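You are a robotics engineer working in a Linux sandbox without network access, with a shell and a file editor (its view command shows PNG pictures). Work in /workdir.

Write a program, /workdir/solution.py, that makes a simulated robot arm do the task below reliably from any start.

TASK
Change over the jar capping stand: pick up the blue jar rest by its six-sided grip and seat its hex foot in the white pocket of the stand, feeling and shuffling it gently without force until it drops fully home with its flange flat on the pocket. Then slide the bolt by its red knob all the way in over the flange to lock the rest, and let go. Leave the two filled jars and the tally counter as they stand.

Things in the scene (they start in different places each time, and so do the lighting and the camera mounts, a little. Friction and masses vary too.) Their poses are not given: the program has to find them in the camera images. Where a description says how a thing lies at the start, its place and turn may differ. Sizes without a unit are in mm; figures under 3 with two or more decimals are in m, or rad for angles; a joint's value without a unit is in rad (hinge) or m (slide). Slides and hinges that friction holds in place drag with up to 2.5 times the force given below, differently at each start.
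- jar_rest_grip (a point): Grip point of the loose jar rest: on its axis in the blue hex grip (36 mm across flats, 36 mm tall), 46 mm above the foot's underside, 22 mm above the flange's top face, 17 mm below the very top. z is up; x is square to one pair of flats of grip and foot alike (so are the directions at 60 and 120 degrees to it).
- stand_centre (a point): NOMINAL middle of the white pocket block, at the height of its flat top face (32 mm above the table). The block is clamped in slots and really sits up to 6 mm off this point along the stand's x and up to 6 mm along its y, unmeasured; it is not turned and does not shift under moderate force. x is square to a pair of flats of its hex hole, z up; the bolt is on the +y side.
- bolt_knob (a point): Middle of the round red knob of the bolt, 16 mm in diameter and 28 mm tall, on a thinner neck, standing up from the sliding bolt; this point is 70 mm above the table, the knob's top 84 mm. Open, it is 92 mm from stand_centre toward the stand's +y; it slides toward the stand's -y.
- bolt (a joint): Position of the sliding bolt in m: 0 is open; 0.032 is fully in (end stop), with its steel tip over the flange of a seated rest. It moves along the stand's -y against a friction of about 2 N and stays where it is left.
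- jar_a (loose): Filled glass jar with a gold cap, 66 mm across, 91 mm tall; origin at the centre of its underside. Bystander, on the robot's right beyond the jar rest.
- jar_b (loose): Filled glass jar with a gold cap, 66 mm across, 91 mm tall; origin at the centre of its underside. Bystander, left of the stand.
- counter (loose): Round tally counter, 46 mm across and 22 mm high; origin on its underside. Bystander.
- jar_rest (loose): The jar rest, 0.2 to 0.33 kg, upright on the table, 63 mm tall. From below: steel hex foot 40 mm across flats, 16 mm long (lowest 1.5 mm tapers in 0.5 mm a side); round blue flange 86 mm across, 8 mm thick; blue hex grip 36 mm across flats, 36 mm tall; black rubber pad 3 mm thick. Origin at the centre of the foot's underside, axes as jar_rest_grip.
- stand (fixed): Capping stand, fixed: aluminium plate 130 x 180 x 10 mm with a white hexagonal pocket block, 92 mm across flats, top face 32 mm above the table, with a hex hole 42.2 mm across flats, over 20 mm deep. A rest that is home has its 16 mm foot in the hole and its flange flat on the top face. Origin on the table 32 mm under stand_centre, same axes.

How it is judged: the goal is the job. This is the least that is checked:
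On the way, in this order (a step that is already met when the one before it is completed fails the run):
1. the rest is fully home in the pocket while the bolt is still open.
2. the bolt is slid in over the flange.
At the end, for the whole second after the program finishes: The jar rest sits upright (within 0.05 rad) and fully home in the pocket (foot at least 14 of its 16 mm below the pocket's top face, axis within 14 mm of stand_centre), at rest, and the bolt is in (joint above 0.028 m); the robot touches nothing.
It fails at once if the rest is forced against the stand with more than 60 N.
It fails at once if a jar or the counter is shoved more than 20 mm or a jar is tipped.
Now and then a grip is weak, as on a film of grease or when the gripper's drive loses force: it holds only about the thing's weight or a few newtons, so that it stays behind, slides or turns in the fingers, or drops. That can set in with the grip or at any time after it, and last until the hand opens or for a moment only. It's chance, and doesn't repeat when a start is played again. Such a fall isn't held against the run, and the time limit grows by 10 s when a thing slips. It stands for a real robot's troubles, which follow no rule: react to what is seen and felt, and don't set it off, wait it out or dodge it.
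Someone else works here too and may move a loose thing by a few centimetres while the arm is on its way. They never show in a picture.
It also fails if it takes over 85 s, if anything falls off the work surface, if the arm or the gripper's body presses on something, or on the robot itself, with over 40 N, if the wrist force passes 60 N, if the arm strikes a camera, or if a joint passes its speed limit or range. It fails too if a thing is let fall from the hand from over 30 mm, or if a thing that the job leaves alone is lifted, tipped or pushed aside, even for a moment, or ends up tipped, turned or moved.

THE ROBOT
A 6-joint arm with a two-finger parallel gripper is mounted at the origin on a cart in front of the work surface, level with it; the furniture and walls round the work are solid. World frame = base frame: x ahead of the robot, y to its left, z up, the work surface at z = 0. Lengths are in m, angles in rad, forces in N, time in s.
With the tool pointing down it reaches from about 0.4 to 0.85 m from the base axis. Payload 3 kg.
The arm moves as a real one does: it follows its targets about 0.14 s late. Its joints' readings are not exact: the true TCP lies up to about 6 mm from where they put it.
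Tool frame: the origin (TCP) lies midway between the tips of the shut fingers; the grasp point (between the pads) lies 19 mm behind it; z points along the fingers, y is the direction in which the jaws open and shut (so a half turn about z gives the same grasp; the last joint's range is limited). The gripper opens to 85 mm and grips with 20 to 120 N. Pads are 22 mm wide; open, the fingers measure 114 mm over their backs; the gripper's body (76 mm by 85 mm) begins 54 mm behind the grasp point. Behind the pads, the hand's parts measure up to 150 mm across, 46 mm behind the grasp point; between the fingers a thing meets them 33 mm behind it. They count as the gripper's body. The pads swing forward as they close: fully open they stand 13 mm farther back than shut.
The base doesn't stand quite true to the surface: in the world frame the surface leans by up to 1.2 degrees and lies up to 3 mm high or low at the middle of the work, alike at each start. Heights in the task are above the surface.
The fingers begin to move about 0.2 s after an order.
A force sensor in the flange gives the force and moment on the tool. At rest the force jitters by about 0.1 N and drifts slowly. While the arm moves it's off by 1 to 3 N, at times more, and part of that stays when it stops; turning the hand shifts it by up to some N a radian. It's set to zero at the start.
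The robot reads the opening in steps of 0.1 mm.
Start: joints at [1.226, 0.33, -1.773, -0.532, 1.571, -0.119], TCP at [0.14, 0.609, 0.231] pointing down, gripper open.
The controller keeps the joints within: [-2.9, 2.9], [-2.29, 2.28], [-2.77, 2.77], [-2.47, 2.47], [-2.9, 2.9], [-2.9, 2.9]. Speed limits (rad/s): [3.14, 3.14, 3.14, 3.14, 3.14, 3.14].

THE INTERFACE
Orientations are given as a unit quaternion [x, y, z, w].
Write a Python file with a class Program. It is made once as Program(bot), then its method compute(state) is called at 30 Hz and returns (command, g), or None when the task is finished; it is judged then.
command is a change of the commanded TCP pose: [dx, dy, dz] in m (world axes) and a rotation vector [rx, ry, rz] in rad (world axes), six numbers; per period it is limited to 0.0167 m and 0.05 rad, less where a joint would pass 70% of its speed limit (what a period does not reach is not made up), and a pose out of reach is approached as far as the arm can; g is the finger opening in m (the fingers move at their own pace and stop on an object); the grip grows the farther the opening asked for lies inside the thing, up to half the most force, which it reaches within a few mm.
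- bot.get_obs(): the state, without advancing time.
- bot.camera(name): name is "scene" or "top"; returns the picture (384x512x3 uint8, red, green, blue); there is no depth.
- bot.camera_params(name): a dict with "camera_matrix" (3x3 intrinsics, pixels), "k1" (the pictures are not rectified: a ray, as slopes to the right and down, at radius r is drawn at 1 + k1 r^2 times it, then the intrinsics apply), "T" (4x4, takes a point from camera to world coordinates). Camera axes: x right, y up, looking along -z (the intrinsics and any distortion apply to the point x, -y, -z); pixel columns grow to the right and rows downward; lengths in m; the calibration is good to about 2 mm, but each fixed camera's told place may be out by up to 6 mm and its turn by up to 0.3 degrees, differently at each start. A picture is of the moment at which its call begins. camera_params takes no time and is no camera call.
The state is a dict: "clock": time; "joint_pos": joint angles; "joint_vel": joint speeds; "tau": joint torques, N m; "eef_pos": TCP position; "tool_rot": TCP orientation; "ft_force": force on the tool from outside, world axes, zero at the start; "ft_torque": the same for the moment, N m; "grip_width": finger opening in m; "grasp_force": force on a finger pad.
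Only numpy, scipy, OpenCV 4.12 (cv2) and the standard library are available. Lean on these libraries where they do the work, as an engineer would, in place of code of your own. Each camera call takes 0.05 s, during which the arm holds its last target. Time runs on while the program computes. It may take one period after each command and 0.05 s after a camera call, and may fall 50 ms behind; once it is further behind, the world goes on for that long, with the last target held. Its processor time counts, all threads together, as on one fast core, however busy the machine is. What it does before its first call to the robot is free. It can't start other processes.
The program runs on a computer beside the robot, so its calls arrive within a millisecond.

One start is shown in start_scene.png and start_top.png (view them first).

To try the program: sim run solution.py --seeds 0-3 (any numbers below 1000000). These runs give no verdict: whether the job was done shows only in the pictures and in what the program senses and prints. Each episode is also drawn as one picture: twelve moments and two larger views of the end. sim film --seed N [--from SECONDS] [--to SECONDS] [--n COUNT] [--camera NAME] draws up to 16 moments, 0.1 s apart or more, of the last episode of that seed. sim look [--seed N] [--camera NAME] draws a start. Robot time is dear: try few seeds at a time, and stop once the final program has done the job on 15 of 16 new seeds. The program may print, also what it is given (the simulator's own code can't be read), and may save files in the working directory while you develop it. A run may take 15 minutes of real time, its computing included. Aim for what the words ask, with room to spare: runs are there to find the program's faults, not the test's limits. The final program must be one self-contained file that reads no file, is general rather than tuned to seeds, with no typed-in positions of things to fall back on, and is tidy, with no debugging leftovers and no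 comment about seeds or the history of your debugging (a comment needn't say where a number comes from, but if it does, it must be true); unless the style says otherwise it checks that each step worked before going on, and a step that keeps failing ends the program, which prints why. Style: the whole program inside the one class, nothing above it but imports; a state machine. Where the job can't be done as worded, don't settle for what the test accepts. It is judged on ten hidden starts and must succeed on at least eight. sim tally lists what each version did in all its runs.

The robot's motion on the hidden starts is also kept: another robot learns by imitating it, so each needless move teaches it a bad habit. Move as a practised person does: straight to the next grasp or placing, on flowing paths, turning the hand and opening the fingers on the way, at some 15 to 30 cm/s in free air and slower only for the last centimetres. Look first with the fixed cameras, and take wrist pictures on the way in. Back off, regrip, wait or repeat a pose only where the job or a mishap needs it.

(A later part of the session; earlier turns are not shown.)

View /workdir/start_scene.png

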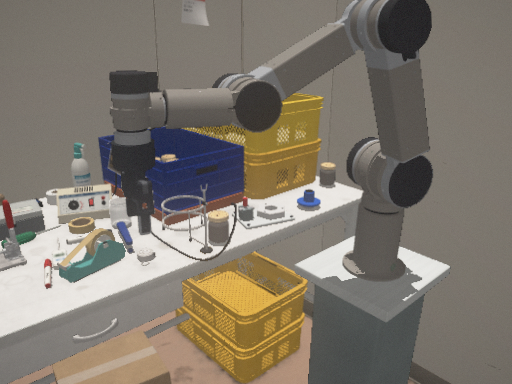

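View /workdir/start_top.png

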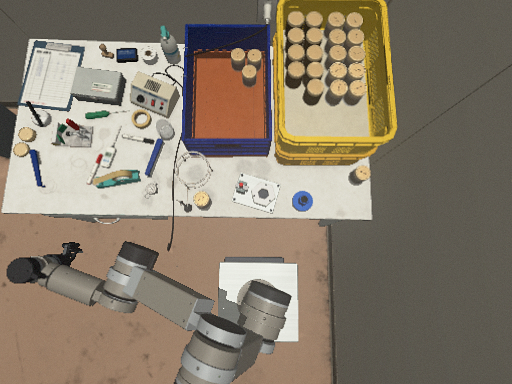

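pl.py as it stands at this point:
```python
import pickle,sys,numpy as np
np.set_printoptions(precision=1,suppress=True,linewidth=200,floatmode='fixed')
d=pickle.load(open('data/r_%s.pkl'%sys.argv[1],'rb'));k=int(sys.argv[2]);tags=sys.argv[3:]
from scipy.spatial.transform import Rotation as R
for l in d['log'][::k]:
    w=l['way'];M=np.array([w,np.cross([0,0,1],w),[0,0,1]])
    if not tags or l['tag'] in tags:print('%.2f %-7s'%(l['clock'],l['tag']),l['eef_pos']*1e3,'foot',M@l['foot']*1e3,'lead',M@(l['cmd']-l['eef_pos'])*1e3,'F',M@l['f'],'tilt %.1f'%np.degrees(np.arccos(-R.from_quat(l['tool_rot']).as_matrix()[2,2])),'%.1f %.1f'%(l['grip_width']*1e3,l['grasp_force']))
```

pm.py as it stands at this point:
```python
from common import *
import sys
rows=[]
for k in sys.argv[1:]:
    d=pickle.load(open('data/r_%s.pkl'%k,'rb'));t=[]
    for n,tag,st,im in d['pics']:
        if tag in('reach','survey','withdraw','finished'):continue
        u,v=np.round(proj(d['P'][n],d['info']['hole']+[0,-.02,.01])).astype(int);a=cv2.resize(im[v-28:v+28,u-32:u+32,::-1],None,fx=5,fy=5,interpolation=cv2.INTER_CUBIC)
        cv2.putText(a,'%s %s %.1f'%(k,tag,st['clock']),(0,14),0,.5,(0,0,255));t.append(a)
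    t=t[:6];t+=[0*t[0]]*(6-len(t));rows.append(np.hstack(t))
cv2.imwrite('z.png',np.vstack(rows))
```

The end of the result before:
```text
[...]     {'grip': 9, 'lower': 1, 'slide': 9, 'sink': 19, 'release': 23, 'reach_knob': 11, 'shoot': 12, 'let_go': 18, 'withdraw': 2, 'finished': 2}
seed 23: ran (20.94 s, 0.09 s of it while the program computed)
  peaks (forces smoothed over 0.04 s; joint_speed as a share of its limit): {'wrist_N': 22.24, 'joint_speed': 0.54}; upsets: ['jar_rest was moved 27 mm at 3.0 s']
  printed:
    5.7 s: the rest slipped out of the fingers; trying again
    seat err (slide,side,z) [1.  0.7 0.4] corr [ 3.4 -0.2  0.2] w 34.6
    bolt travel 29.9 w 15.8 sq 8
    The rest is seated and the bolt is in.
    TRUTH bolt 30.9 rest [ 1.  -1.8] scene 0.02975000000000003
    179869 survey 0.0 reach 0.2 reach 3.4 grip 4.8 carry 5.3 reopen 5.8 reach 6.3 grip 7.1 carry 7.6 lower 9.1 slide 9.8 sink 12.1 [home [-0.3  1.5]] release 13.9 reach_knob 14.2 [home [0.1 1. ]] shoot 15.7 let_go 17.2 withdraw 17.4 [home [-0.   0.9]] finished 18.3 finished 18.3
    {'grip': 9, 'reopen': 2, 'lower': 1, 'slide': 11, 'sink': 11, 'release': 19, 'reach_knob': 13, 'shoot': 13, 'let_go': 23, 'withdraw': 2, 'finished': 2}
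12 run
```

```bash
cd /workdir; for k in 176030 195664 179869; do echo $k; python3 pl.py $k 1 grip carry reopen | sed -n 12,34p | cut -c1-36,62-170; done; echo 13; python3 pl.py 196421 4 carry lower slide sink back_out| cut -c1-170 | head -60; python3 pm.py 202954 196421
```

```bash
cd /workdir; python3 pl.py 202954 6 grip carry lower slide sink back_out| cut -c1-170; python3 pl.py 195664 4 shoot | cut -c1-36,62-170
```

View /workdir/z.png

```text
176030
5.44 grip    [ 444.5 -322.7   38.6] -0.0 -0.0 -0.6] F [ 0.1 -0.2  0.0] tilt 0.1 52.9 0.0
5.47 grip    [ 444.5 -322.7   38.6]  0.0 -0.0 -0.6] F [ 0.2 -0.1  0.0] tilt 0.1 47.8 0.0
5.51 grip    [ 444.5 -322.7   38.6] -0.0 -0.0 -0.6] F [ 0.2 -0.2  0.0] tilt 0.1 42.6 0.0
5.54 grip    [ 444.5 -322.8   38.6]  0.1 -0.0 -0.6] F [0.1 0.1 0.3] tilt 0.1 37.4 0.0
5.58 grip    [ 444.8 -322.9   38.9] 0] lead [ 0.2  0.3 -0.9] F [-0.1 -1.3  8.6] tilt 0.1 34.7 64.0
5.61 carry   [ 444.8 -322.9   39.0] 9] lead [0.3 0.3 0.5] F [ 0.2 -2.0  9.3] tilt 0.2 34.7 61.9
5.64 carry   [ 444.8 -322.9   39.0] 9] lead [0.3 0.3 2.0] F [ 0.7 -0.8  2.3] tilt 0.2 34.7 61.9
5.67 carry   [ 444.8 -322.9   39.0] 9] lead [0.5 0.2 4.4] F [ 0.8 -0.9  2.6] tilt 0.2 34.7 61.9
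5.71 carry   [ 444.8 -322.9   39.0] 9] lead [0.8 0.2 7.3] F [ 0.7 -0.9  2.9] tilt 0.2 34.7 61.9
5.74 carry   [ 444.8 -322.9   39.0] 9] lead [ 1.5  0.0 10.9] F [ 0.5 -0.4  2.6] tilt 0.2 34.7 61.7
5.78 carry   [ 444.7 -322.9   39.4] 5] lead [ 2.6 -0.3 14.7] F [ 0.4 -0.1 -0.9] tilt 0.1 34.7 60.8
5.81 carry   [ 444.4 -322.6   40.5] 4] lead [ 4.0 -0.9 18.2] F [ 0.3  0.5 -4.0] tilt 0.0 35.4 29.2
5.84 carry   [ 444.0 -322.2   42.5] 4] lead [ 6.0 -1.7 21.0] F [ 0.0  0.9 -3.6] tilt 0.0 35.7 13.6
5.88 carry   [ 443.7 -321.9   45.6] 3] lead [ 8.7 -2.6 22.5] F [-0.1 -0.0 -3.0] tilt 0.1 35.7 11.8
5.91 carry   [ 443.4 -321.6   49.3] 6] lead [12.1 -3.5 23.1] F [-0.2 -0.4 -2.5] tilt 0.0 35.7 9.7
5.94 carry   [ 442.9 -321.1   53.5] 5] lead [16.1 -4.8 23.1] F [-0.7  0.2 -2.2] tilt 0.0 35.6 6.3
5.97 carry   [ 442.5 -320.1   57.8] 1] lead [20.2 -6.0 22.5] F [-0.7  0.4 -1.7] tilt 0.0 33.5 0.1
6.01 carry   [ 442.3 -318.0   62.3] 6] lead [18.1 -5.8 18.1] F [-0.1  0.3 -1.0] tilt 0.0 28.3 0.0
6.09 reopen  [ 442.2 -310.2   72.3] 4] lead [10.5 -4.2  8.0] F [ 0.5  0.2 -0.5] tilt 0.1 24.1 0.0
6.12 reopen  [ 442.4 -307.6   75.0] 1] lead [ 7.9 -3.5  5.3] F [ 1.4 -0.2  0.1] tilt 0.1 24.0 0.0
6.16 reopen  [ 442.5 -305.7   76.8] 9] lead [ 6.1 -3.1  3.5] F [ 1.3 -0.3  0.4] tilt 0.1 24.0 0.0
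6.19 reopen  [ 442.6 -304.2   78.0] 1] lead [ 4.7 -2.7  2.4] F [ 1.0 -0.1  0.4] tilt 0.1 24.0 0.0
6.22 reopen  [ 442.7 -303.1   78.8] 8] lead [ 3.6 -2.3  1.6] F [ 0.8 -0.2  0.1] tilt 0.1 24.0 0.0
195664
5.33 grip    [ 403.1 -288.2   38.6]  0.0 -0.1 -0.6] F [-0.0 -0.0  0.3] tilt 0.1 52.9 0.0
5.36 grip    [ 403.1 -288.2   38.6]  0.0 -0.1 -0.6] F [ 0.0 -0.0  0.3] tilt 0.1 47.8 0.0
5.39 grip    [ 403.1 -288.2   38.6]  0.1 -0.1 -0.6] F [-0.4  0.4  0.7] tilt 0.1 42.6 0.0
5.42 grip    [ 403.2 -288.2   38.6]  0.1 -0.0 -0.6] F [-0.7  0.5  1.3] tilt 0.1 37.4 0.1
5.46 grip    [ 403.4 -288.3   38.9] 0] lead [ 0.2  0.2 -0.9] F [-0.5 -1.1  8.7] tilt 0.1 34.6 62.3
5.49 carry   [ 403.4 -288.4   38.9] 9] lead [0.3 0.2 0.5] F [-0.4 -1.1  8.4] tilt 0.1 34.6 60.3
5.53 carry   [ 403.4 -288.4   38.9] 9] lead [0.3 0.1 2.1] F [-0.3  0.1  1.1] tilt 0.1 34.6 60.3
5.56 carry   [ 403.4 -288.4   38.9] 9] lead [0.5 0.0 4.4] F [-0.3  0.1  1.2] tilt 0.1 34.6 60.3
5.59 carry   [ 403.4 -288.4   38.9] 9] lead [ 0.8 -0.1  7.4] F [-0.3  0.0  1.4] tilt 0.1 34.6 60.3
5.62 carry   [ 403.4 -288.4   39.0] 9] lead [ 1.3 -0.4 10.9] F [ 0.1  0.4 -1.2] tilt 0.1 34.6 60.1
5.66 carry   [ 403.4 -288.4   39.7] 1] lead [ 2.3 -1.0 14.4] F [ 0.7  0.6 -3.5] tilt 0.1 34.6 59.9
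5.69 carry   [ 403.2 -288.2   41.1] 8] lead [ 3.6 -1.9 17.7] F [ 0.7  0.5 -3.1] tilt 0.1 34.6 59.9
5.72 carry   [ 403.0 -288.0   43.3] 6] lead [ 5.5 -3.3 20.4] F [ 0.4  0.4 -3.0] tilt 0.0 35.4 25.2
5.76 carry   [ 402.8 -287.8   46.1] 7] lead [ 7.9 -5.0 22.2] F [ 0.1 -0.1 -3.3] tilt 0.0 35.6 16.4
5.79 carry   [ 402.6 -287.6   49.7] 1] lead [10.9 -6.9 23.0] F [-0.6 -0.3 -2.9] tilt 0.0 35.6 13.2
5.83 carry   [ 402.5 -287.2   53.8] 1] lead [14.4 -9.0 23.0] F [-1.4  0.3 -2.0] tilt 0.0 35.6 8.1
5.86 carry   [ 402.9 -285.9   58.1] 7] lead [ 17.7 -10.9  22.5] F [-1.2  0.1 -1.1] tilt 0.0 33.8 0.1
5.89 carry   [ 403.5 -283.9   62.5] 3] lead [15.9 -9.8 18.1] F [-1.8  0.7 -1.2] tilt 0.0 28.5 0.0
5.97 reopen  [ 405.7 -276.6   72.6] 8] lead [ 9.3 -6.0  8.0] F [-0.9  1.0 -0.5] tilt 0.1 24.1 0.0
6.01 reopen  [ 406.5 -274.2   75.3] 5] lead [ 7.2 -4.6  5.3] F [-0.0  0.8  0.2] tilt 0.1 24.0 0.0
6.04 reopen  [ 407.1 -272.5   77.1] 3] lead [ 5.6 -3.7  3.5] F [-0.2  0.7 -0.1] tilt 0.1 24.0 0.0
6.08 reopen  [ 407.4 -271.1   78.3] 4] lead [ 4.4 -3.1  2.4] F [-0.1  0.9 -0.2] tilt 0.1 24.0 0.0
6.11 reopen  [ 407.7 -270.1   79.1] 2] lead [ 3.4 -2.5  1.6] F [ 0.1  0.7 -0.1] tilt 0.1 24.0 0.0
179869
5.19 grip    [ 470.6 -165.4   38.7]  0.1  0.2 -0.7] F [-0.3  0.0 -0.5] tilt 0.0 52.9 0.0
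5.22 grip    [ 470.6 -165.4   38.7]  0.1  0.2 -0.7] F [-0.1  0.3 -0.0] tilt 0.0 47.8 0.6
5.26 grip    [ 470.7 -165.2   38.6] -0.1  0.3 -0.6] F [ 0.0  0.7 -0.1] tilt 0.1 42.6 0.0
5.29 grip    [ 470.7 -165.1   38.7] -0.1  0.4 -0.7] F [-0.0  0.3 -0.5] tilt 0.1 37.4 0.1
5.33 grip    [ 471.0 -165.3   39.0] 0] lead [ 0.1  0.6 -1.0] F [1.7 1.4 9.1] tilt 0.1 34.8 59.5
5.36 carry   [ 471.1 -165.3   39.1] 9] lead [0.2 0.7 0.4] F [ 2.3  1.9 12.4] tilt 0.2 34.7 59.1
5.39 carry   [ 471.1 -165.3   39.1] 9] lead [0.2 0.7 1.9] F [1.3 0.9 6.3] tilt 0.2 34.7 59.1
5.42 carry   [ 471.1 -165.3   39.1] 9] lead [0.3 0.6 4.3] F [1.4 0.8 6.4] tilt 0.2 34.7 59.1
5.46 carry   [ 471.1 -165.3   39.1] 9] lead [0.6 0.6 7.3] F [1.3 0.8 6.3] tilt 0.2 34.7 59.1
5.49 carry   [ 471.1 -165.3   39.1] 9] lead [ 1.0  0.5 10.9] F [1.0 0.4 1.8] tilt 0.2 34.5 63.5
5.53 carry   [ 470.9 -165.2   39.7] 3] lead [ 1.8  0.2 14.5] F [ 0.5 -0.1 -3.6] tilt 0.1 34.5 62.9
5.56 carry   [ 470.4 -164.9   40.8] 2] lead [ 2.8 -0.5 18.2] F [ 0.3 -0.1 -4.6] tilt 0.1 35.4 28.0
5.59 carry   [ 470.1 -164.6   42.9] 1] lead [ 4.4 -1.0 21.3] F [ 0.3  0.0 -4.5] tilt 0.1 35.5 20.8
5.62 carry   [ 470.1 -164.1   45.9] 1] lead [ 6.6 -1.4 23.3] F [-0.5  0.2 -4.1] tilt 0.1 35.5 16.2
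5.66 carry   [ 470.2 -163.4   49.6] 4] lead [ 9.2 -1.7 24.2] F [-1.1  0.3 -3.6] tilt 0.1 35.5 13.4
5.69 carry   [ 470.3 -162.3   53.9] 1] lead [12.0 -2.1 24.3] F [-1.3  0.3 -3.1] tilt 0.1 35.5 8.0
5.72 carry   [ 470.4 -160.8   58.4] 6] lead [10.5 -1.6 19.7] F [-0.8  0.3 -0.6] tilt 0.1 31.9 0.0
5.81 reopen  [ 470.4 -155.2   69.3] 7] lead [ 5.0 -0.3  8.9] F [-0.3  0.3 -0.6] tilt 0.1 24.1 0.0
5.84 reopen  [ 470.4 -153.2   72.2] 2] lead [3.2 0.2 6.0] F [ 0.6 -0.0 -0.7] tilt 0.1 24.0 0.0
5.88 reopen  [ 470.3 -152.0   74.2] 2] lead [1.9 0.5 4.0] F [ 0.4 -0.2 -0.7] tilt 0.1 24.0 0.0
5.91 reopen  [ 470.2 -151.1   75.4] 5] lead [1.1 0.5 2.7] F [-0.1 -0.0 -0.8] tilt 0.1 24.0 0.0
5.94 reopen  [ 470.0 -150.6   76.3] 3] lead [0.5 0.5 1.9] F [ 0.0  0.3 -1.0] tilt 0.1 24.0 0.0
5.97 reopen  [ 469.9 -150.3   76.8] 8] lead [0.2 0.5 1.3] F [ 0.1  0.5 -1.1] tilt 0.1 24.0 0.0
13
5.33 carry   [ 410.7 -195.1   40.8] foot [-154.3   72.8  -31.9] lead [ 0.4  0.3 -1.3] F [ 2.3  0.7 10.2] tilt 0.1 34.6 59.7
5.47 carry   [ 410.8 -195.2   41.0] foot [-154.4   72.8  -31.7] lead [1.1 0.1 9.0] F [1.3 0.2 0.8] tilt 0.1 34.5 60.2
5.60 carry   [ 409.9 -194.6   48.1] foot [-153.4   73.4  -24.6] lead [ 5.0 -2.9 22.2] F [ 0.3 -0.3 -3.5] tilt 0.1 34.5 60.2
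5.73 carry   [ 409.6 -192.9   65.5] foot [-151.7   73.2   -7.1] lead [15.6 -8.6 22.8] F [-0.6 -0.0 -3.6] tilt 0.1 34.5 60.2
5.87 carry   [ 411.2 -181.5   84.1] foot [-141.9   67.5   11.4] lead [ 25.7 -13.1  15.2] F [ 0.2  0.1 -2.0] tilt 0.4 34.5 60.2
6.00 carry   [ 413.8 -160.8   96.6] foot [-123.9   57.8   23.9] lead [ 36.0 -17.6   5.8] F [-0.4 -0.3 -0.7] tilt 1.3 34.5 60.2
6.13 carry   [ 415.3 -130.7   99.7] foot [-96.9  46.3  27.0] lead [ 38.0 -20.4   2.0] F [ 0.0 -1.4 -2.4] tilt 2.3 34.5 60.2
6.27 carry   [419.9 -99.2 102.9] foot [-70.3  31.0  30.3] lead [ 34.4 -17.1  -3.1] F [ 0.7 -2.0 -1.5] tilt 4.1 34.5 60.2
6.40 carry   [423.2 -71.1 102.4] foot [-46.0  18.2  29.9] lead [ 26.2 -12.7  -5.1] F [ 0.8 -2.2 -2.1] tilt 5.5 34.5 60.2
6.53 carry   [425.3 -49.9 100.2] foot [-27.4   9.0  27.8] lead [17.0 -8.2 -5.2] F [ 0.9 -2.5 -3.2] tilt 6.3 34.5 60.2
6.72 lower   [426.6 -34.2  97.3] foot [-13.9   1.5  25.0] lead [ 4.7 -2.2 -5.6] F [-0.2  0.5 -0.1] tilt 6.7 34.5 60.2
6.85 lower   [427.6 -30.6  95.1] foot [-11.0  -0.6  22.8] lead [ 2.0  0.3 -8.7] F [-0.6 -0.0  0.5] tilt 6.9 34.5 60.2
6.98 lower   [427.1 -29.4  90.1] foot [-9.7 -0.6 17.8] lead [ 0.7  0.5 -8.9] F [ 0.4 -0.4  0.1] tilt 6.9 34.5 60.2
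7.12 lower   [426.7 -28.9  85.0] foot [-9.1 -0.4 12.6] lead [ 0.2  0.4 -6.1] F [ 0.2 -0.3 -0.5] tilt 7.0 34.5 60.2
7.25 lower   [426.6 -28.7  81.8] foot [-8.9 -0.3  9.5] lead [-0.0  0.3 -4.9] F [0.3 0.5 0.2] tilt 7.0 34.5 60.2
7.38 slide   [426.6 -28.6  79.7] foot [-8.9 -0.4  7.4] lead [-0.1  0.3 -3.8] F [-0.1  0.2  0.5] tilt 7.0 34.5 60.2
7.52 slide   [426.6 -28.6  78.5] foot [-8.9 -0.4  6.2] lead [-0.1  0.3 -3.3] F [ 0.2 -0.1  0.6] tilt 7.0 34.5 60.2
7.65 slide   [426.6 -28.7  77.7] foot [-8.9 -0.4  5.4] lead [-0.1  0.3 -3.3] F [-0.0  0.1  0.5] tilt 7.0 34.5 60.2
7.78 slide   [426.6 -28.7  77.0] foot [-8.9 -0.4  4.7] lead [ 0.5  0.3 -3.3] F [ 0.0 -0.2  0.7] tilt 7.0 34.5 60.2
7.92 slide   [426.4 -28.5  76.2] foot [-8.7 -0.3  3.9] lead [ 1.3  0.2 -3.3] F [0.3 0.2 0.3] tilt 7.0 34.5 60.2
8.05 slide   [426.1 -27.4  75.5] foot [-7.6 -0.4  3.2] lead [ 1.2  0.3 -3.3] F [0.1 0.4 0.3] tilt 7.0 34.5 60.2
8.18 slide   [425.8 -26.3  74.7] foot [-6.5 -0.4  2.4] lead [ 1.2  0.3 -3.3] F [0.3 0.4 0.4] tilt 7.0 34.5 60.2
8.32 slide   [425.4 -25.3  73.9] foot [-5.4 -0.4  1.6] lead [ 1.2  0.4 -3.3] F [0.3 0.0 0.3] tilt 7.0 34.5 60.2
8.45 slide   [425.0 -24.3  73.2] foot [-4.3 -0.4  0.8] lead [ 1.1  0.4 -3.3] F [-0.1 -0.5  0.2] tilt 7.0 34.5 60.2
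8.58 slide   [424.6 -23.5  72.4] foot [-3.5 -0.3  0.1] lead [ 1.4  0.2 -3.4] F [-0.1 -0.3  0.1] tilt 7.0 34.5 60.2
8.72 slide   [424.3 -22.5  71.6] foot [-2.4 -0.3 -0.7] lead [ 1.3  0.3 -3.3] F [-0.5  0.1  0.4] tilt 7.0 34.5 60.2
8.85 slide   [423.9 -21.6  70.8] foot [-1.4 -0.3 -1.5] lead [ 1.2  0.3 -3.3] F [-0.4  0.4  0.4] tilt 7.0 34.5 60.2
8.98 slide   [423.6 -20.6  70.1] foot [-0.4 -0.3 -2.2] lead [ 1.3  0.3 -3.3] F [-0.1  0.3  0.1] tilt 7.0 34.5 60.2
9.12 slide   [423.3 -19.6  69.3] foot [ 0.7 -0.4 -3.0] lead [ 1.3  0.3 -3.3] F [0.2 0.2 0.3] tilt 7.0 34.5 60.2
9.25 sink    [423.1 -19.4  68.8] foot [ 0.9 -0.3 -3.5] lead [ 0.7  0.4 -3.8] F [-3.8  0.3  1.3] tilt 7.1 34.5 60.4
9.38 sink    [423.0 -19.4  68.0] foot [ 1.0 -0.1 -4.3] lead [-0.5  0.3 -3.8] F [-7.2 -0.1  2.2] tilt 7.1 34.5 60.5
9.52 sink    [422.9 -19.4  67.8] foot [ 1.0 -0.0 -4.5] lead [-2.2  0.3 -4.3] F [-9.0 -0.5  2.8] tilt 7.1 34.5 60.5
9.65 sink    [421.7 -20.2  66.0] foot [ 1.0  1.5 -6.3] lead [-3.9 -1.3 -3.2] F [-11.8  -4.4   5.2] tilt 6.5 34.5 60.8
9.78 sink    [421.8 -21.1  63.7] foot [ 0.9  1.8 -8.7] lead [-5.4 -2.4 -1.2] F [-11.5  -8.2   6.1] tilt 5.5 34.5 60.8
9.92 sink    [422.4 -22.0  62.3] foot [  0.7   1.6 -10.2] lead [-6.2 -3.1 -0.3] F [-5.4 -6.2  3.6] tilt 4.3 34.5 60.6
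10.05 sink    [423.1 -22.7  61.0] foot [  0.6   1.2 -11.6] lead [-6.1 -3.1  0.2] F [-0.6 -1.6  0.9] tilt 3.1 34.5 60.5
10.18 sink    [425.3 -24.6  61.1] foot [ -1.1  -0.3 -11.5] lead [-4.2 -1.7 -1.0] F [ 0.5  0.3 -0.0] tilt 2.0 34.5 60.6
10.32 sink    [426.2 -25.2  60.8] foot [ -1.3  -1.0 -11.9] lead [-2.9 -0.6 -1.4] F [9.0 5.6 3.1] tilt 1.0 34.5 61.1
10.45 sink    [426.0 -25.6  60.2] foot [ -1.1  -0.7 -12.4] lead [-1.7 -0.1 -1.4] F [6.7 4.1 2.7] tilt 0.4 34.5 60.9
10.58 sink    [425.7 -25.7  60.0] foot [ -1.0  -0.4 -12.6] lead [-1.3 -0.2 -1.9] F [2.7 1.4 1.6] tilt 0.2 34.5 60.8
10.72 sink    [425.7 -25.8  59.9] foot [ -1.0  -0.5 -12.7] lead [-1.0 -0.1 -2.4] F [3.5 1.4 1.5] tilt 0.0 34.5 60.8
10.85 sink    [425.8 -25.9  59.9] foot [ -1.0  -0.5 -12.7] lead [-0.4  0.1 -2.8] F [5.0 1.5 1.6] tilt 0.1 34.5 60.8
10.98 sink    [425.8 -25.9  59.9] foot [ -1.0  -0.5 -12.7] lead [ 0.2  0.2 -3.2] F [4.9 1.4 1.8] tilt 0.1 34.5 60.8
11.12 sink    [425.8 -25.9  60.0] foot [ -1.0  -0.6 -12.6] lead [ 0.8  0.4 -3.8] F [5.4 1.9 0.0] tilt 0.1 34.5 60.5
11.25 sink    [426.3 -25.8  60.3] foot [ -1.2  -1.1 -12.3] lead [ 2.0  1.6 -4.6] F [9.5 6.8 0.9] tilt 0.1 34.5 61.0
11.38 sink    [426.8 -25.8  60.3] foot [ -1.3  -1.7 -12.3] lead [ 3.8  2.9 -5.0] F [14.1 11.5  2.2] tilt 0.2 34.5 61.1
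11.52 sink    [426.3 -25.7  60.3] foot [ -1.1  -1.3 -12.3] lead [ 4.9  3.4 -5.5] F [ 7.6  7.7 -0.9] tilt 0.3 34.5 60.7
11.65 sink    [425.8 -25.6  60.5] foot [ -0.9  -0.9 -12.1] lead [ 5.0  3.8 -6.2] F [ 1.4  4.2 -0.8] tilt 0.5 34.5 60.9
11.83 back_out [423.3 -24.8  58.7] foot [  0.7   1.2 -13.9] lead [-2.1 -1.9  4.1] F [-0.8 -0.0  0.2] tilt 0.4 34.5 61.0
11.97 back_out [422.8 -24.7  60.9] foot [  1.2   1.8 -11.8] lead [-2.4 -2.3  7.3] F [-4.8 -7.6 -2.4] tilt 0.1 34.5 60.8
12.10 back_out [423.5 -24.8  66.4] foot [ 0.9  1.4 -6.2] lead [-2.0 -1.8  7.1] F [-2.0 -2.0 -1.2] tilt 0.2 34.5 61.0
12.23 back_out [424.3 -25.0  72.6] foot [ 0.4  0.6 -0.1] lead [-1.5 -1.0  6.2] F [0.1 0.1 0.1] tilt 0.2 34.5 61.1
12.37 back_out [425.3 -25.3  78.9] foot [-0.2 -0.3  6.3] lead [-1.0 -0.2  5.2] F [-0.0  0.2  0.2] tilt 0.1 34.5 61.1
12.50 back_out [425.8 -25.4  84.7] foot [-3.4 -2.5 12.2] lead [-0.7  0.2  1.6] F [-0.4 -0.6 -0.0] tilt 0.1 34.5 61.1
12.68 lower   [425.9 -26.5  88.1] foot [-4.6 -2.1 15.6] lead [-1.7  1.5 -6.4] F [-0.1  0.2 -0.4] tilt 0.2 34.5 61.1
12.82 lower   [429.8 -30.4  89.1] foot [-11.6  -4.7  16.7] lead [  2.7   4.2 -10.1] F [0.0 0.1 0.7] tilt 2.9 34.5 61.1
12.95 lower   [429.5 -31.5  86.0] foot [-14.7  -4.1  13.8] lead [ 3.5  3.8 -9.0] F [ 0.7  0.4 -0.3] tilt 6.0 34.5 61.1
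13.08 slide   [428.9 -31.5  83.5] foot [-15.3  -3.5  11.3] lead [ 3.3  3.2 -7.7] F [-0.4  0.3  0.0] tilt 7.0 34.5 61.1
13.22 slide   [427.2 -30.7  80.5] foot [-14.0  -2.1   8.3] lead [ 1.9  1.9 -5.5] F [-0.5  0.6 -0.8] tilt 7.1 34.5 61.1
13.35 slide   [426.1 -30.1  78.5] foot [-12.9  -1.2   6.3] lead [ 0.9  1.1 -4.3] F [-0.6 -0.1 -0.5] tilt 7.1 34.5 61.1
```

```text
5.38 grip    [ 377.9 -134.2   43.9] foot [0.0 0.0 0.0] lead [ 0.5  0.1 -5.9] F [0.0 0.4 0.4] tilt 0.0 80.0 0.0
5.58 grip    [ 377.9 -134.2   43.9] foot [0.0 0.0 0.0] lead [ 0.5  0.1 -5.9] F [0.0 0.5 0.6] tilt 0.0 57.8 0.0
5.78 carry   [ 378.3 -134.2   44.3] foot [-79.7 148.9 -31.9] lead [ 0.7  0.5 -4.8] F [1.4 1.4 8.7] tilt 0.2 34.3 59.9
5.98 carry   [ 377.9 -134.0   46.9] foot [-79.1 149.1 -29.3] lead [ 1.2 -1.6 12.3] F [ 0.4  0.9 -3.0] tilt 0.1 34.3 60.1
6.18 carry   [ 375.9 -130.8   67.5] foot [-75.1 149.4  -8.7] lead [  4.9 -16.5  22.5] F [-0.1  1.0 -2.1] tilt 0.5 34.3 60.2
6.38 carry   [ 386.5 -113.7   93.8] foot [-66.5 131.2  17.6] lead [ 12.0 -30.6  11.2] F [ 0.3  1.0 -2.2] tilt 0.2 34.3 60.2
6.58 carry   [407.2 -81.6 106.8] foot [-51.3  97.1  30.7] lead [ 17.7 -40.8  -1.6] F [-0.8  1.4 -2.8] tilt 2.3 34.3 60.2
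6.78 carry   [432.0 -42.0 107.5] foot [-32.0  55.5  31.4] lead [ 14.2 -34.0  -5.1] F [ 2.0  0.2 -2.7] tilt 4.5 34.3 60.2
6.98 carry   [450.9 -11.9 104.4] foot [-17.2  23.7  28.5] lead [  7.7 -20.9  -5.8] F [ 2.1  1.3 -1.7] tilt 6.0 34.3 60.2
7.23 lower   [464.1   5.6 102.7] foot [-15.8   1.9  27.7] lead [ 2.9 -2.7 -8.2] F [-0.3 -0.4 -0.2] tilt 6.7 34.3 60.2
7.43 lower   [466.4   9.5  99.9] foot [-13.9  -2.3  25.0] lead [  3.8   1.9 -12.8] F [-0.3 -0.2  0.4] tilt 7.1 34.3 60.2
7.63 lower   [465.2  11.7  93.0] foot [-11.5  -2.5  18.0] lead [  2.2   2.3 -11.2] F [-0.5 -0.4 -0.5] tilt 7.1 34.3 60.2
7.83 lower   [463.3  12.5  87.6] foot [-9.8 -1.2 12.7] lead [ 0.7  1.1 -8.7] F [ 0.3 -0.3  0.7] tilt 7.1 34.3 60.2
8.03 slide   [462.8  12.6  84.9] foot [-9.4 -0.8 10.0] lead [ 0.4  0.7 -7.1] F [-0.1  0.1  0.3] tilt 7.0 34.3 60.2
8.23 slide   [462.6  12.6  83.5] foot [-9.3 -0.6  8.6] lead [ 0.2  0.6 -6.9] F [-0.0 -0.1  0.5] tilt 7.0 34.3 60.2
8.43 slide   [462.5  12.6  82.4] foot [-9.2 -0.6  7.4] lead [ 0.2  0.5 -6.9] F [-0.1  0.5  0.4] tilt 7.0 34.3 60.2
8.63 slide   [462.5  12.6  81.2] foot [-9.2 -0.5  6.3] lead [ 0.2  0.5 -6.9] F [-0.0  0.3  0.3] tilt 7.0 34.3 60.2
8.83 slide   [462.5  12.6  80.0] foot [-9.2 -0.5  5.1] lead [ 0.2  0.5 -6.9] F [0.0 0.3 0.3] tilt 7.0 34.3 60.2
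9.03 slide   [462.3  12.8  78.9] foot [-9.0 -0.4  3.9] lead [ 1.5  0.4 -6.8] F [-0.6  0.5  0.2] tilt 7.0 34.3 60.2
9.23 slide   [461.6  14.2  77.7] foot [-7.4 -0.6  2.8] lead [ 1.3  0.5 -6.8] F [-0.1  0.3  0.2] tilt 7.0 34.3 60.2
9.43 slide   [460.8  15.5  76.5] foot [-5.9 -0.6  1.6] lead [ 1.4  0.5 -6.8] F [-0.5  0.3  1.2] tilt 7.0 34.3 60.2
9.63 slide   [460.0  16.6  75.5] foot [-4.5 -0.4  0.5] lead [ 1.5  0.4 -6.8] F [-0.4  0.0  0.3] tilt 7.0 34.3 60.2
9.83 slide   [459.2  17.9  74.4] foot [-3.0 -0.5 -0.6] lead [ 1.4  0.4 -6.8] F [-0.4  0.4  0.4] tilt 7.0 34.3 60.2
10.03 slide   [458.5  19.2  73.2] foot [-1.6 -0.5 -1.7] lead [ 1.5  0.4 -6.8] F [-0.4  0.3  0.6] tilt 7.0 34.3 60.2
10.23 slide   [457.7  20.5  72.1] foot [-0.0 -0.5 -2.8] lead [ 1.4  0.5 -6.9] F [-0.8 -0.0 -0.1] tilt 7.0 34.3 60.2
10.43 sink    [457.5  20.8  71.4] foot [ 0.2 -0.5 -3.5] lead [ 0.5  0.5 -6.9] F [-5.9  0.2  2.5] tilt 7.2 34.3 60.4
10.63 sink    [457.5  20.7  71.1] foot [ 0.2 -0.4 -3.9] lead [-1.6  0.6 -7.1] F [-7.8 -0.0  2.2] tilt 7.1 34.3 60.4
10.83 sink    [456.3  19.6  68.3] foot [ 0.3  1.4 -6.7] lead [-4.5 -1.4 -4.7] F [-15.7  -6.5   7.2] tilt 6.5 34.3 60.9
11.03 sink    [457.5  18.4  66.5] foot [-0.0  1.1 -8.7] lead [-6.4 -2.0 -3.2] F [-8.5 -5.1  3.8] tilt 4.8 34.3 60.6
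11.23 sink    [458.9  17.2  64.8] foot [ -0.3   0.6 -10.4] lead [-6.5 -2.0 -2.5] F [-0.3 -1.5  1.1] tilt 3.0 34.3 60.6
11.43 sink    [461.8  15.4  65.5] foot [-2.1 -1.2 -9.7] lead [-3.8 -0.3 -4.3] F [7.0 2.6 1.0] tilt 1.3 34.3 60.9
11.63 sink    [462.0  14.8  65.1] foot [ -2.0  -1.1 -10.1] lead [-1.6  0.2 -4.6] F [8.1 1.6 2.7] tilt 0.4 34.3 61.0
11.83 sink    [461.8  14.6  65.1] foot [ -1.7  -0.9 -10.2] lead [-0.9 -0.1 -5.3] F [3.3 0.3 0.7] tilt 0.1 34.3 60.8
12.03 sink    [462.0  14.6  65.1] foot [ -1.8  -1.0 -10.1] lead [-0.1  0.2 -6.1] F [4.8 1.7 0.1] tilt 0.1 34.3 60.7
12.23 sink    [462.0  14.6  65.1] foot [ -1.8  -1.0 -10.1] lead [ 0.7  0.6 -6.8] F [5.0 1.8 0.2] tilt 0.1 34.3 60.7
12.43 sink    [462.8  14.8  66.0] foot [-2.1 -2.0 -9.3] lead [ 2.6  2.3 -8.5] F [11.3  6.7 -2.7] tilt 0.2 34.3 60.5
12.68 back_out [462.8  15.0  66.4] foot [-2.1 -2.2 -8.9] lead [-1.0 -0.9  4.3] F [10.1  8.0 -3.3] tilt 0.4 34.3 60.7
12.88 back_out [464.5  14.7  76.9] foot [-3.1 -3.4  1.6] lead [0.1 0.4 1.8] F [-0.1 -0.3 -0.3] tilt 0.2 34.3 61.2
13.08 back_out [464.8  14.6  85.7] foot [-3.3 -3.6 10.4] lead [0.3 0.7 1.0] F [0.2 0.3 0.1] tilt 0.2 34.3 61.2
13.33 lower   [464.8  14.6  94.1] foot [-5.8 -4.0 18.5] lead [-0.1  2.0 -7.4] F [0.1 0.1 0.2] tilt 0.2 34.3 61.2
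13.53 lower   [468.0   9.6  96.0] foot [-14.1  -4.4  20.5] lead [  5.3   3.8 -14.1] F [-0.1 -0.0  0.3] tilt 3.0 34.3 61.2
13.73 lower   [467.1   8.6  92.0] foot [-17.5  -3.1  16.7] lead [  5.7   2.7 -12.7] F [-0.6 -0.5 -0.3] tilt 6.8 34.3 61.2
13.93 slide   [464.6  10.1  87.3] foot [-15.1  -1.5  12.1] lead [ 3.0  1.3 -9.3] F [-0.2  0.2 -0.7] tilt 7.1 34.3 61.2
14.13 slide   [463.1  11.5  84.5] foot [-13.1  -0.9   9.2] lead [ 1.1  0.8 -7.6] F [-0.1 -0.6 -0.8] tilt 7.1 34.3 61.2
14.33 slide   [462.6  12.0  82.7] foot [-12.4  -0.7   7.5] lead [ 0.4  0.6 -7.1] F [ 0.3 -0.5 -0.5] tilt 7.0 34.3 61.2
14.53 slide   [462.4  12.1  81.4] foot [-12.2  -0.6   6.1] lead [ 0.2  0.5 -6.9] F [ 0.0 -0.4 -0.2] tilt 7.0 34.3 61.2
14.73 slide   [462.4  12.1  80.1] foot [-12.2  -0.5   4.9] lead [ 0.5  0.5 -6.9] F [ 0.1 -0.3 -0.0] tilt 7.0 34.3 61.2
14.93 slide   [462.0  12.5  78.9] foot [-11.7  -0.5   3.7] lead [ 1.5  0.4 -6.9] F [ 0.3  0.2 -0.2] tilt 7.0 34.3 61.2
15.13 slide   [461.2  14.0  77.7] foot [-10.0  -0.6   2.5] lead [ 1.3  0.5 -6.9] F [-0.3 -0.0 -0.2] tilt 7.0 34.3 61.2
15.33 slide   [460.5  15.2  76.5] foot [-8.6 -0.6  1.3] lead [ 1.2  0.5 -6.9] F [-0.4  0.0 -0.3] tilt 7.0 34.3 61.2
15.53 slide   [459.8  16.3  75.3] foot [-7.2 -0.5  0.1] lead [ 1.4  0.5 -6.9] F [-0.0  0.1 -0.1] tilt 7.0 34.3 61.2
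15.73 slide   [459.0  17.5  74.2] foot [-5.9 -0.4 -1.1] lead [ 1.6  0.4 -6.9] F [-0.2 -0.2 -0.1] tilt 7.0 34.3 61.2
15.93 slide   [458.2  18.8  73.0] foot [-4.3 -0.5 -2.3] lead [ 1.5  0.4 -6.9] F [-0.3 -0.2  0.3] tilt 7.0 34.3 61.2
16.13 sink    [457.5  20.1  71.8] foot [-2.8 -0.5 -3.5] lead [ 0.9  0.4 -6.7] F [-0.3 -0.4 -0.2] tilt 7.0 34.3 61.2
16.33 sink    [457.3  20.3  71.2] foot [-2.6 -0.5 -4.1] lead [-0.2  0.4 -6.9] F [-4.0 -0.7  0.6] tilt 7.0 34.3 61.3
16.53 sink    [456.1  19.9  69.5] foot [-2.1  1.0 -5.7] lead [-2.8 -1.2 -5.8] F [-16.7  -5.3   6.0] tilt 6.8 34.3 61.9
16.73 sink    [457.0  18.9  67.2] foot [-2.4  0.9 -8.2] lead [-5.3 -1.7 -3.7] F [-13.6  -7.3   4.7] tilt 5.4 34.3 61.8
16.93 sink    [458.3  17.7  65.5] foot [ -2.6   0.5 -10.0] lead [-6.5 -2.3 -2.6] F [-5.3 -3.9  1.6] tilt 3.5 34.3 61.6
17.13 sink    [460.7  15.8  65.0] foot [ -4.2  -0.7 -10.6] lead [-4.9 -1.5 -3.2] F [-0.1 -0.4 -0.4] tilt 1.9 34.3 61.5
17.33 sink    [462.3  15.0  65.2] foot [ -4.7  -1.9 -10.4] lead [-2.6  0.1 -4.2] F [9.6 4.2 3.2] tilt 0.5 34.3 62.0
17.53 sink    [461.9  14.7  65.0] foot [ -4.4  -1.4 -10.6] lead [-1.3  0.1 -4.7] F [4.3 1.2 0.6] tilt 0.1 34.3 61.7
17.73 sink    [462.0  14.6  65.0] foot [ -4.4  -1.4 -10.6] lead [-0.5  0.2 -5.6] F [ 4.8  0.9 -0.4] tilt 0.1 34.3 61.6
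17.93 sink    [462.0  14.6  65.0] foot [ -4.4  -1.4 -10.6] lead [ 0.4  0.3 -6.4] F [ 5.1  0.8 -0.2] tilt 0.1 34.3 61.6
18.13 sink    [462.6  14.7  65.7] foot [-4.7 -2.1 -9.9] lead [ 2.2  1.5 -7.8] F [10.2  4.9 -3.0] tilt 0.1 34.3 61.4
23.34 grip    [460.5  11.0  66.8] foot [-15.0   9.0  -7.3] lead [ 0.3  0.4 -5.9] F [-0.3 -0.0 -0.6] tilt 14.3 80.0 0.0
23.54 grip    [460.5  11.0  66.8] foot [-15.0   9.0  -7.3] lead [ 0.3  0.4 -5.9] F [-0.5 -0.1 -0.6] tilt 14.3 72.1 0.0
23.74 grip    [460.5  11.0  66.8] foot [-15.0   9.0  -7.3] lead [ 0.3  0.4 -5.9] F [-0.4 -0.1 -0.6] tilt 14.3 42.6 0.1
23.94 carry   [460.8  11.5  67.0] foot [-5.8  9.3 -7.6] lead [ 1.4 -0.4  2.0] F [30.8 12.2 35.1] tilt 14.2 33.5 59.1
24.14 carry   [458.6  11.5  75.8] foot [-4.5 11.3  1.2] lead [ 3.7 -5.8 18.3] F [-0.5 -0.1 -4.1] tilt 14.2 33.0 60.2
24.34 carry   [460.8  16.0  97.9] foot [-0.9  4.7 22.8] lead [-1.6 -1.0  7.0] F [-0.3 -0.0 -2.9] tilt 11.2 33.0 60.5
24.54 carry   [462.7  11.8 107.7] foot [-4.3  1.7 32.2] lead [-5.0 -0.3 -9.6] F [ 0.2  1.1 -2.2] tilt 7.9 33.0 60.5
24.79 lower   [465.9   6.8 102.9] foot [-8.3  0.7 26.8] lead [ -0.2  -0.4 -11.8] F [-0.0  0.1  0.0] tilt 7.2 33.0 60.5
24.99 lower   [466.9   6.6  95.6] foot [-9.0 -0.1 19.5] lead [  0.0   0.1 -11.6] F [-0.2  0.3 -0.1] tilt 7.1 33.0 60.5
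25.19 lower   [467.2   6.5  89.5] foot [-9.2 -0.3 13.4] lead [ 0.2  0.3 -8.6] F [-0.1 -0.9  0.1] tilt 7.0 33.0 60.5
25.39 slide   [467.3   6.5  86.5] foot [-9.2 -0.5 10.4] lead [ 0.2  0.4 -7.2] F [-0.5  0.0 -0.1] tilt 7.0 33.0 60.5
25.59 slide   [467.3   6.5  85.0] foot [-9.2 -0.5  8.9] lead [ 0.2  0.5 -6.9] F [-0.3 -0.0 -0.1] tilt 7.0 33.0 60.5
25.79 slide   [467.6   6.6  84.2] foot [-10.2  -0.9   1.1] lead [ 0.3  0.8 -6.9] F [ 1.0 -0.1  6.0] tilt 7.1 33.0 62.0
25.99 slide   [468.0   6.7  84.0] foot [-10.3  -1.3   0.9] lead [ 2.0  1.1 -6.7] F [1.4 0.2 9.9] tilt 7.1 33.0 62.7
26.19 slide   [467.3   6.7  83.8] foot [-10.0  -0.7   0.8] lead [ 3.2  0.5 -6.6] F [-1.2  0.2 11.8] tilt 7.1 33.0 63.3
26.39 slide   [466.7   6.7  83.7] foot [-9.7 -0.2  0.7] lead [ 4.6  0.0 -6.5] F [-3.5 -0.7 13.8] tilt 7.1 33.0 63.8
26.59 slide   [466.1   6.6  83.6] foot [-9.4  0.4  0.5] lead [ 5.9 -0.5 -6.2] F [-4.2 -1.2 16.2] tilt 7.1 33.0 64.4
26.79 slide   [465.4   7.6  83.3] foot [-8.2  0.5  0.2] lead [ 6.3 -0.7 -4.7] F [-5.6 -1.4 21.3] tilt 7.1 33.0 65.6
26.99 slide   [464.3   9.2  83.7] foot [-6.2  0.6  0.6] lead [ 5.9 -0.8 -4.2] F [-2.6 -0.2  9.6] tilt 7.1 33.0 62.8
27.19 slide   [462.1  12.3  83.4] foot [-2.3  1.0  0.3] lead [ 3.5 -1.1 -4.8] F [-0.2 -0.1 -0.5] tilt 6.9 33.0 60.5
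27.39 slide   [461.1  15.7  83.2] foot [1.1 0.1 0.1] lead [ 1.6 -0.2 -5.9] F [-0.3 -0.2  0.1] tilt 6.9 33.0 60.5
27.59 slide   [460.3  17.7  83.0] foot [ 3.3 -0.2 -0.1] lead [ 0.8  0.1 -6.9] F [-0.4 -0.2 -0.6] tilt 6.9 33.0 60.5
27.79 slide   [460.6  19.0  83.4] foot [ 4.1 -1.4  0.3] lead [ 1.4  1.1 -8.4] F [ 0.4 -0.3 -0.1] tilt 7.0 33.0 60.5
27.99 slide   [460.3  19.7  82.1] foot [ 4.7 -1.5 -0.9] lead [ 2.2  1.2 -7.7] F [-2.3  0.0  9.7] tilt 7.2 33.0 62.3
28.19 slide   [460.0  20.3  82.2] foot [ 5.3 -1.5 -0.9] lead [ 2.5  1.3 -7.7] F [-6.1 -0.4 13.3] tilt 7.3 33.0 63.0
28.39 slide   [459.7  21.0  82.2] foot [ 6.0 -1.6 -0.9] lead [ 2.4  1.3 -7.8] F [-7.0 -1.1 15.7] tilt 7.3 33.0 63.4
28.59 slide   [459.5  21.4  82.2] foot [ 6.4 -1.7 -0.9] lead [ 2.6  1.4 -6.8] F [-7.7 -1.0 17.7] tilt 7.3 33.0 63.8
28.79 slide   [459.3  21.6  82.1] foot [ 6.6 -1.6 -0.9] lead [ 3.0  1.3 -5.5] F [-8.4 -0.9 20.1] tilt 7.4 33.0 64.2
28.99 slide   [458.6  22.3  82.7] foot [ 7.6 -1.4 -0.4] lead [ 2.8  1.2 -5.7] F [-4.8 -0.7 11.5] tilt 7.4 33.0 62.7
29.19 slide   [458.1  23.2  82.8] foot [ 8.7 -1.4 -0.2] lead [ 2.9  1.2 -5.8] F [-4.3 -0.9 11.3] tilt 7.4 33.0 62.7
29.39 back_out [457.4  24.2  83.2] foot [ 9.9 -1.3  0.1] lead [ 2.1  1.1 -0.8] F [-3.4 -0.3  8.3] tilt 7.3 33.0 62.1
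29.59 back_out [455.2  24.8  88.1] foot [11.7  0.5  5.0] lead [ 0.4 -0.5  2.2] F [-0.8 -0.3 -0.4] tilt 7.1 33.0 60.5
29.79 back_out [453.7  25.2  95.9] foot [13.1  1.7 12.8] lead [-0.8 -1.6  1.2] F [-0.3  0.0  0.2] tilt 7.0 33.0 60.5
30.04 lower   [454.5  25.5 101.5] foot [-0.5 -4.1 21.4] lead [-5.7  1.6 -8.0] F [0.2 0.0 0.2] tilt 7.0 33.0 60.5
30.24 lower   [456.2  21.7  99.6] foot [-4.6 -3.7 19.6] lead [ -6.4   3.1 -11.6] F [ 0.1 -0.2  0.2] tilt 7.0 33.0 60.5
30.44 lower   [457.6  15.8  94.4] foot [-10.5  -1.8  14.4] lead [-1.5  1.7 -9.2] F [-0.5  0.3 -0.3] tilt 7.1 33.0 60.5
30.64 slide   [458.3  13.9  91.4] foot [-12.5  -1.5  11.3] lead [ 0.4  1.4 -7.9] F [ 0.4  0.2 -0.1] tilt 7.1 33.0 60.5
30.84 slide   [458.6  13.5  89.9] foot [-12.9  -1.6   9.8] lead [ 0.9  1.4 -7.6] F [0.2 0.8 0.1] tilt 7.1 33.0 60.5
31.04 slide   [458.8  13.5  88.8] foot [-13.1  -1.8   8.8] lead [ 1.0  1.6 -7.7] F [0.3 0.6 0.1] tilt 7.1 33.0 60.5
31.24 slide   [458.3  13.5  87.3] foot [-12.8  -1.3   7.2] lead [ 0.7  1.2 -7.4] F [-0.1  0.6 -0.1] tilt 7.1 33.0 60.5
31.44 slide   [457.7  13.6  85.7] foot [-12.4  -0.7   5.6] lead [ 0.4  0.7 -7.0] F [-0.8  0.2  0.2] tilt 7.0 33.0 60.5
31.64 slide   [457.5  13.6  84.4] foot [-12.2  -0.6   4.4] lead [ 1.1  0.5 -6.9] F [-0.6 -0.3 -0.1] tilt 7.0 33.0 60.5
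31.84 slide   [456.9  13.6  83.2] foot [-11.9  -0.1   3.1] lead [ 2.0  0.0 -6.9] F [-0.7 -0.2  0.0] tilt 7.0 33.0 60.5
32.04 slide   [456.4  13.7  82.2] foot [-11.6   0.3   2.1] lead [ 3.2 -0.4 -6.9] F [-0.8  0.2  2.1] tilt 7.0 33.0 60.9
32.24 slide   [456.3  14.9  81.9] foot [-10.6  -0.4   1.8] lead [ 3.4  0.2 -6.9] F [-4.5  0.8 10.0] tilt 7.1 33.0 62.3
32.44 slide   [456.1  16.1  82.0] foot [-9.5 -0.8  1.9] lead [ 3.1  0.6 -7.0] F [-5.0  0.3 12.1] tilt 7.1 33.0 62.8
32.64 slide   [455.8  16.8  82.0] foot [-8.7 -1.0  2.0] lead [ 3.1  0.8 -7.1] F [-6.5  0.2 14.3] tilt 7.2 33.0 63.3
32.84 slide   [455.6  17.4  82.0] foot [-8.1 -1.1  2.0] lead [ 3.1  0.9 -6.9] F [-7.0  0.3 16.2] tilt 7.2 33.0 63.6
33.04 slide   [455.4  17.9  82.0] foot [-7.6 -1.2  1.9] lead [ 3.2  1.0 -5.6] F [-8.4  0.5 18.9] tilt 7.2 33.0 64.2
33.24 slide   [455.3  18.3  82.2] foot [-7.2 -1.3  2.2] lead [ 3.2  1.1 -4.9] F [-6.5  0.2 15.2] tilt 7.2 33.0 63.3
33.44 slide   [454.6  19.1  82.6] foot [-6.1 -1.1  2.5] lead [ 2.9  0.9 -5.2] F [-5.3 -0.1 10.9] tilt 7.1 33.0 62.7
33.64 slide   [454.3  19.7  82.7] foot [-5.5 -1.2  2.6] lead [ 2.7  0.9 -5.3] F [-6.5 -0.0 11.9] tilt 7.1 33.0 62.9
33.84 slide   [454.1  20.0  82.7] foot [-5.1 -1.2  2.6] lead [ 2.6  1.0 -5.3] F [-7.0  0.0 13.0] tilt 7.1 33.0 63.0
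34.04 slide   [454.0  20.2  82.7] foot [-4.8 -1.2  2.6] lead [ 2.5  1.0 -5.4] F [-7.2  0.2 13.5] tilt 7.1 33.0 63.1
34.24 slide   [454.0  20.3  82.7] foot [-4.7 -1.2  2.7] lead [ 2.5  1.0 -5.4] F [-7.0 -0.0 13.6] tilt 7.1 33.0 63.2
34.44 slide   [453.9  20.5  82.7] foot [-4.6 -1.2  2.7] lead [ 2.6  1.0 -5.4] F [-7.2 -0.0 13.8] tilt 7.1 33.0 63.3
34.64 slide   [453.8  20.6  82.7] foot [-4.4 -1.2  2.7] lead [ 2.6  1.0 -5.4] F [-7.2 -0.2 14.3] tilt 7.1 33.0 63.4
34.84 slide   [453.7  20.8  82.7] foot [-4.2 -1.3  2.7] lead [ 2.6  1.0 -5.4] F [-7.7 -0.3 14.5] tilt 7.1 33.0 63.4
35.04 slide   [453.6  20.9  82.8] foot [-4.0 -1.3  2.7] lead [ 2.6  1.0 -5.4] F [-7.7  0.1 15.1] tilt 7.1 33.0 63.6
35.24 slide   [453.6  21.0  82.8] foot [-3.9 -1.3  2.7] lead [ 2.5  1.0 -5.4] F [-7.8  0.1 15.6] tilt 7.1 33.0 63.6
35.44 slide   [453.5  21.1  82.8] foot [-3.8 -1.3  2.7] lead [ 2.5  1.0 -5.4] F [-8.2 -0.1 15.6] tilt 7.1 33.0 63.6
35.64 slide   [453.4  21.3  82.9] foot [-3.6 -1.3  2.9] lead [ 2.6  1.0 -5.2] F [-7.0 -0.2 12.9] tilt 7.1 33.0 63.0
35.84 slide   [453.2  21.6  83.1] foot [-3.3 -1.3  3.0] lead [ 2.4  1.0 -5.4] F [-5.9 -0.3 10.0] tilt 7.1 33.0 62.6
36.04 slide   [453.2  21.7  83.1] foot [-3.1 -1.3  3.1] lead [ 2.4  1.0 -5.4] F [-5.9 -0.5 10.1] tilt 7.1 33.0 62.7
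36.24 slide   [453.1  21.9  83.1] foot [-2.9 -1.3  3.1] lead [ 2.4  1.0 -5.4] F [-6.3 -0.5 10.5] tilt 7.1 33.0 62.7
16.18 shoot   [495.7  54.8  68.0] foad [ 0.2 -0.3 -3.0] F [-0.4  0.0 -0.0] tilt 0.1 50.0 0.0
16.31 shoot   [495.8  55.4  65.8] foad [-0.4 -0.0 -0.8] F [-0.0  0.1 -0.4] tilt 0.1 50.0 0.0
16.44 shoot   [495.9  55.2  65.5] foad [-2.2  1.2 -0.5] F [-0.1  0.0 -0.4] tilt 0.0 36.8 0.0
16.57 shoot   [496.0  53.1  65.8] foad [-3.9  3.5 -0.6] F [-8.5 17.8  6.5] tilt 0.5 17.2 13.6
16.71 shoot   [496.7  51.4  66.3] foad [-5.6  7.0 -1.0] F [ 1.2  4.2 -4.1] tilt 0.5 15.8 3.5
16.84 shoot   [495.1  47.9  65.9] foad [-6.8  6.5 -0.6] F [-0.4 -5.7  5.5] tilt 0.4 15.8 4.4
16.98 shoot   [493.3  43.3  65.2] foad [-6.7  5.8  0.6] F [ 1.2 -2.9  7.7] tilt 0.3 15.8 4.7
17.11 shoot   [492.0  38.9  65.3] foad [-5.6  5.0  0.9] F [ 1.3 -3.0  4.1] tilt 0.3 15.8 4.3
17.24 shoot   [490.5  34.9  65.5] foad [-4.0  2.8  0.7] F [-1.0 -6.4 -2.7] tilt 0.3 15.8 3.9
17.38 shoot   [489.9  32.7  65.5] foad [-3.5  2.2  0.6] F [ 1.0 -3.1 -1.9] tilt 0.2 15.8 4.0
17.51 shoot   [489.1  30.3  65.7] foad [-3.0  1.3  0.1] F [ 0.1 -4.9 -6.0] tilt 0.1 15.8 3.8
17.64 shoot   [488.6  28.2  65.7] foad [-2.6  0.9 -0.3] F [ 2.1 -1.6 -5.9] tilt 0.1 15.8 3.8
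17.77 shoot   [488.2  26.5  65.6] foad [-2.3  1.3 -0.4] F [ 4.6  3.2 -1.5] tilt 0.0 15.8 4.2
17.91 shoot   [487.7  25.0  65.6] foad [-1.8  2.0 -0.3] F [4.9 3.8 0.8] tilt 0.0 15.8 4.4
18.04 shoot   [487.0  23.4  65.8] foad [-1.8  1.7 -0.7] F [-0.1 -4.8 -5.5] tilt 0.1 15.8 3.8
18.18 shoot   [486.4  21.7  65.9] foad [-2.0  1.2 -1.1] F [-0.2 -3.9 -4.3] tilt 0.1 15.8 4.0
18.31 shoot   [486.3  21.1  65.9] foad [-2.8  1.7 -1.3] F [ 7.3 -4.9 -2.6] tilt 0.2 15.8 5.4
```

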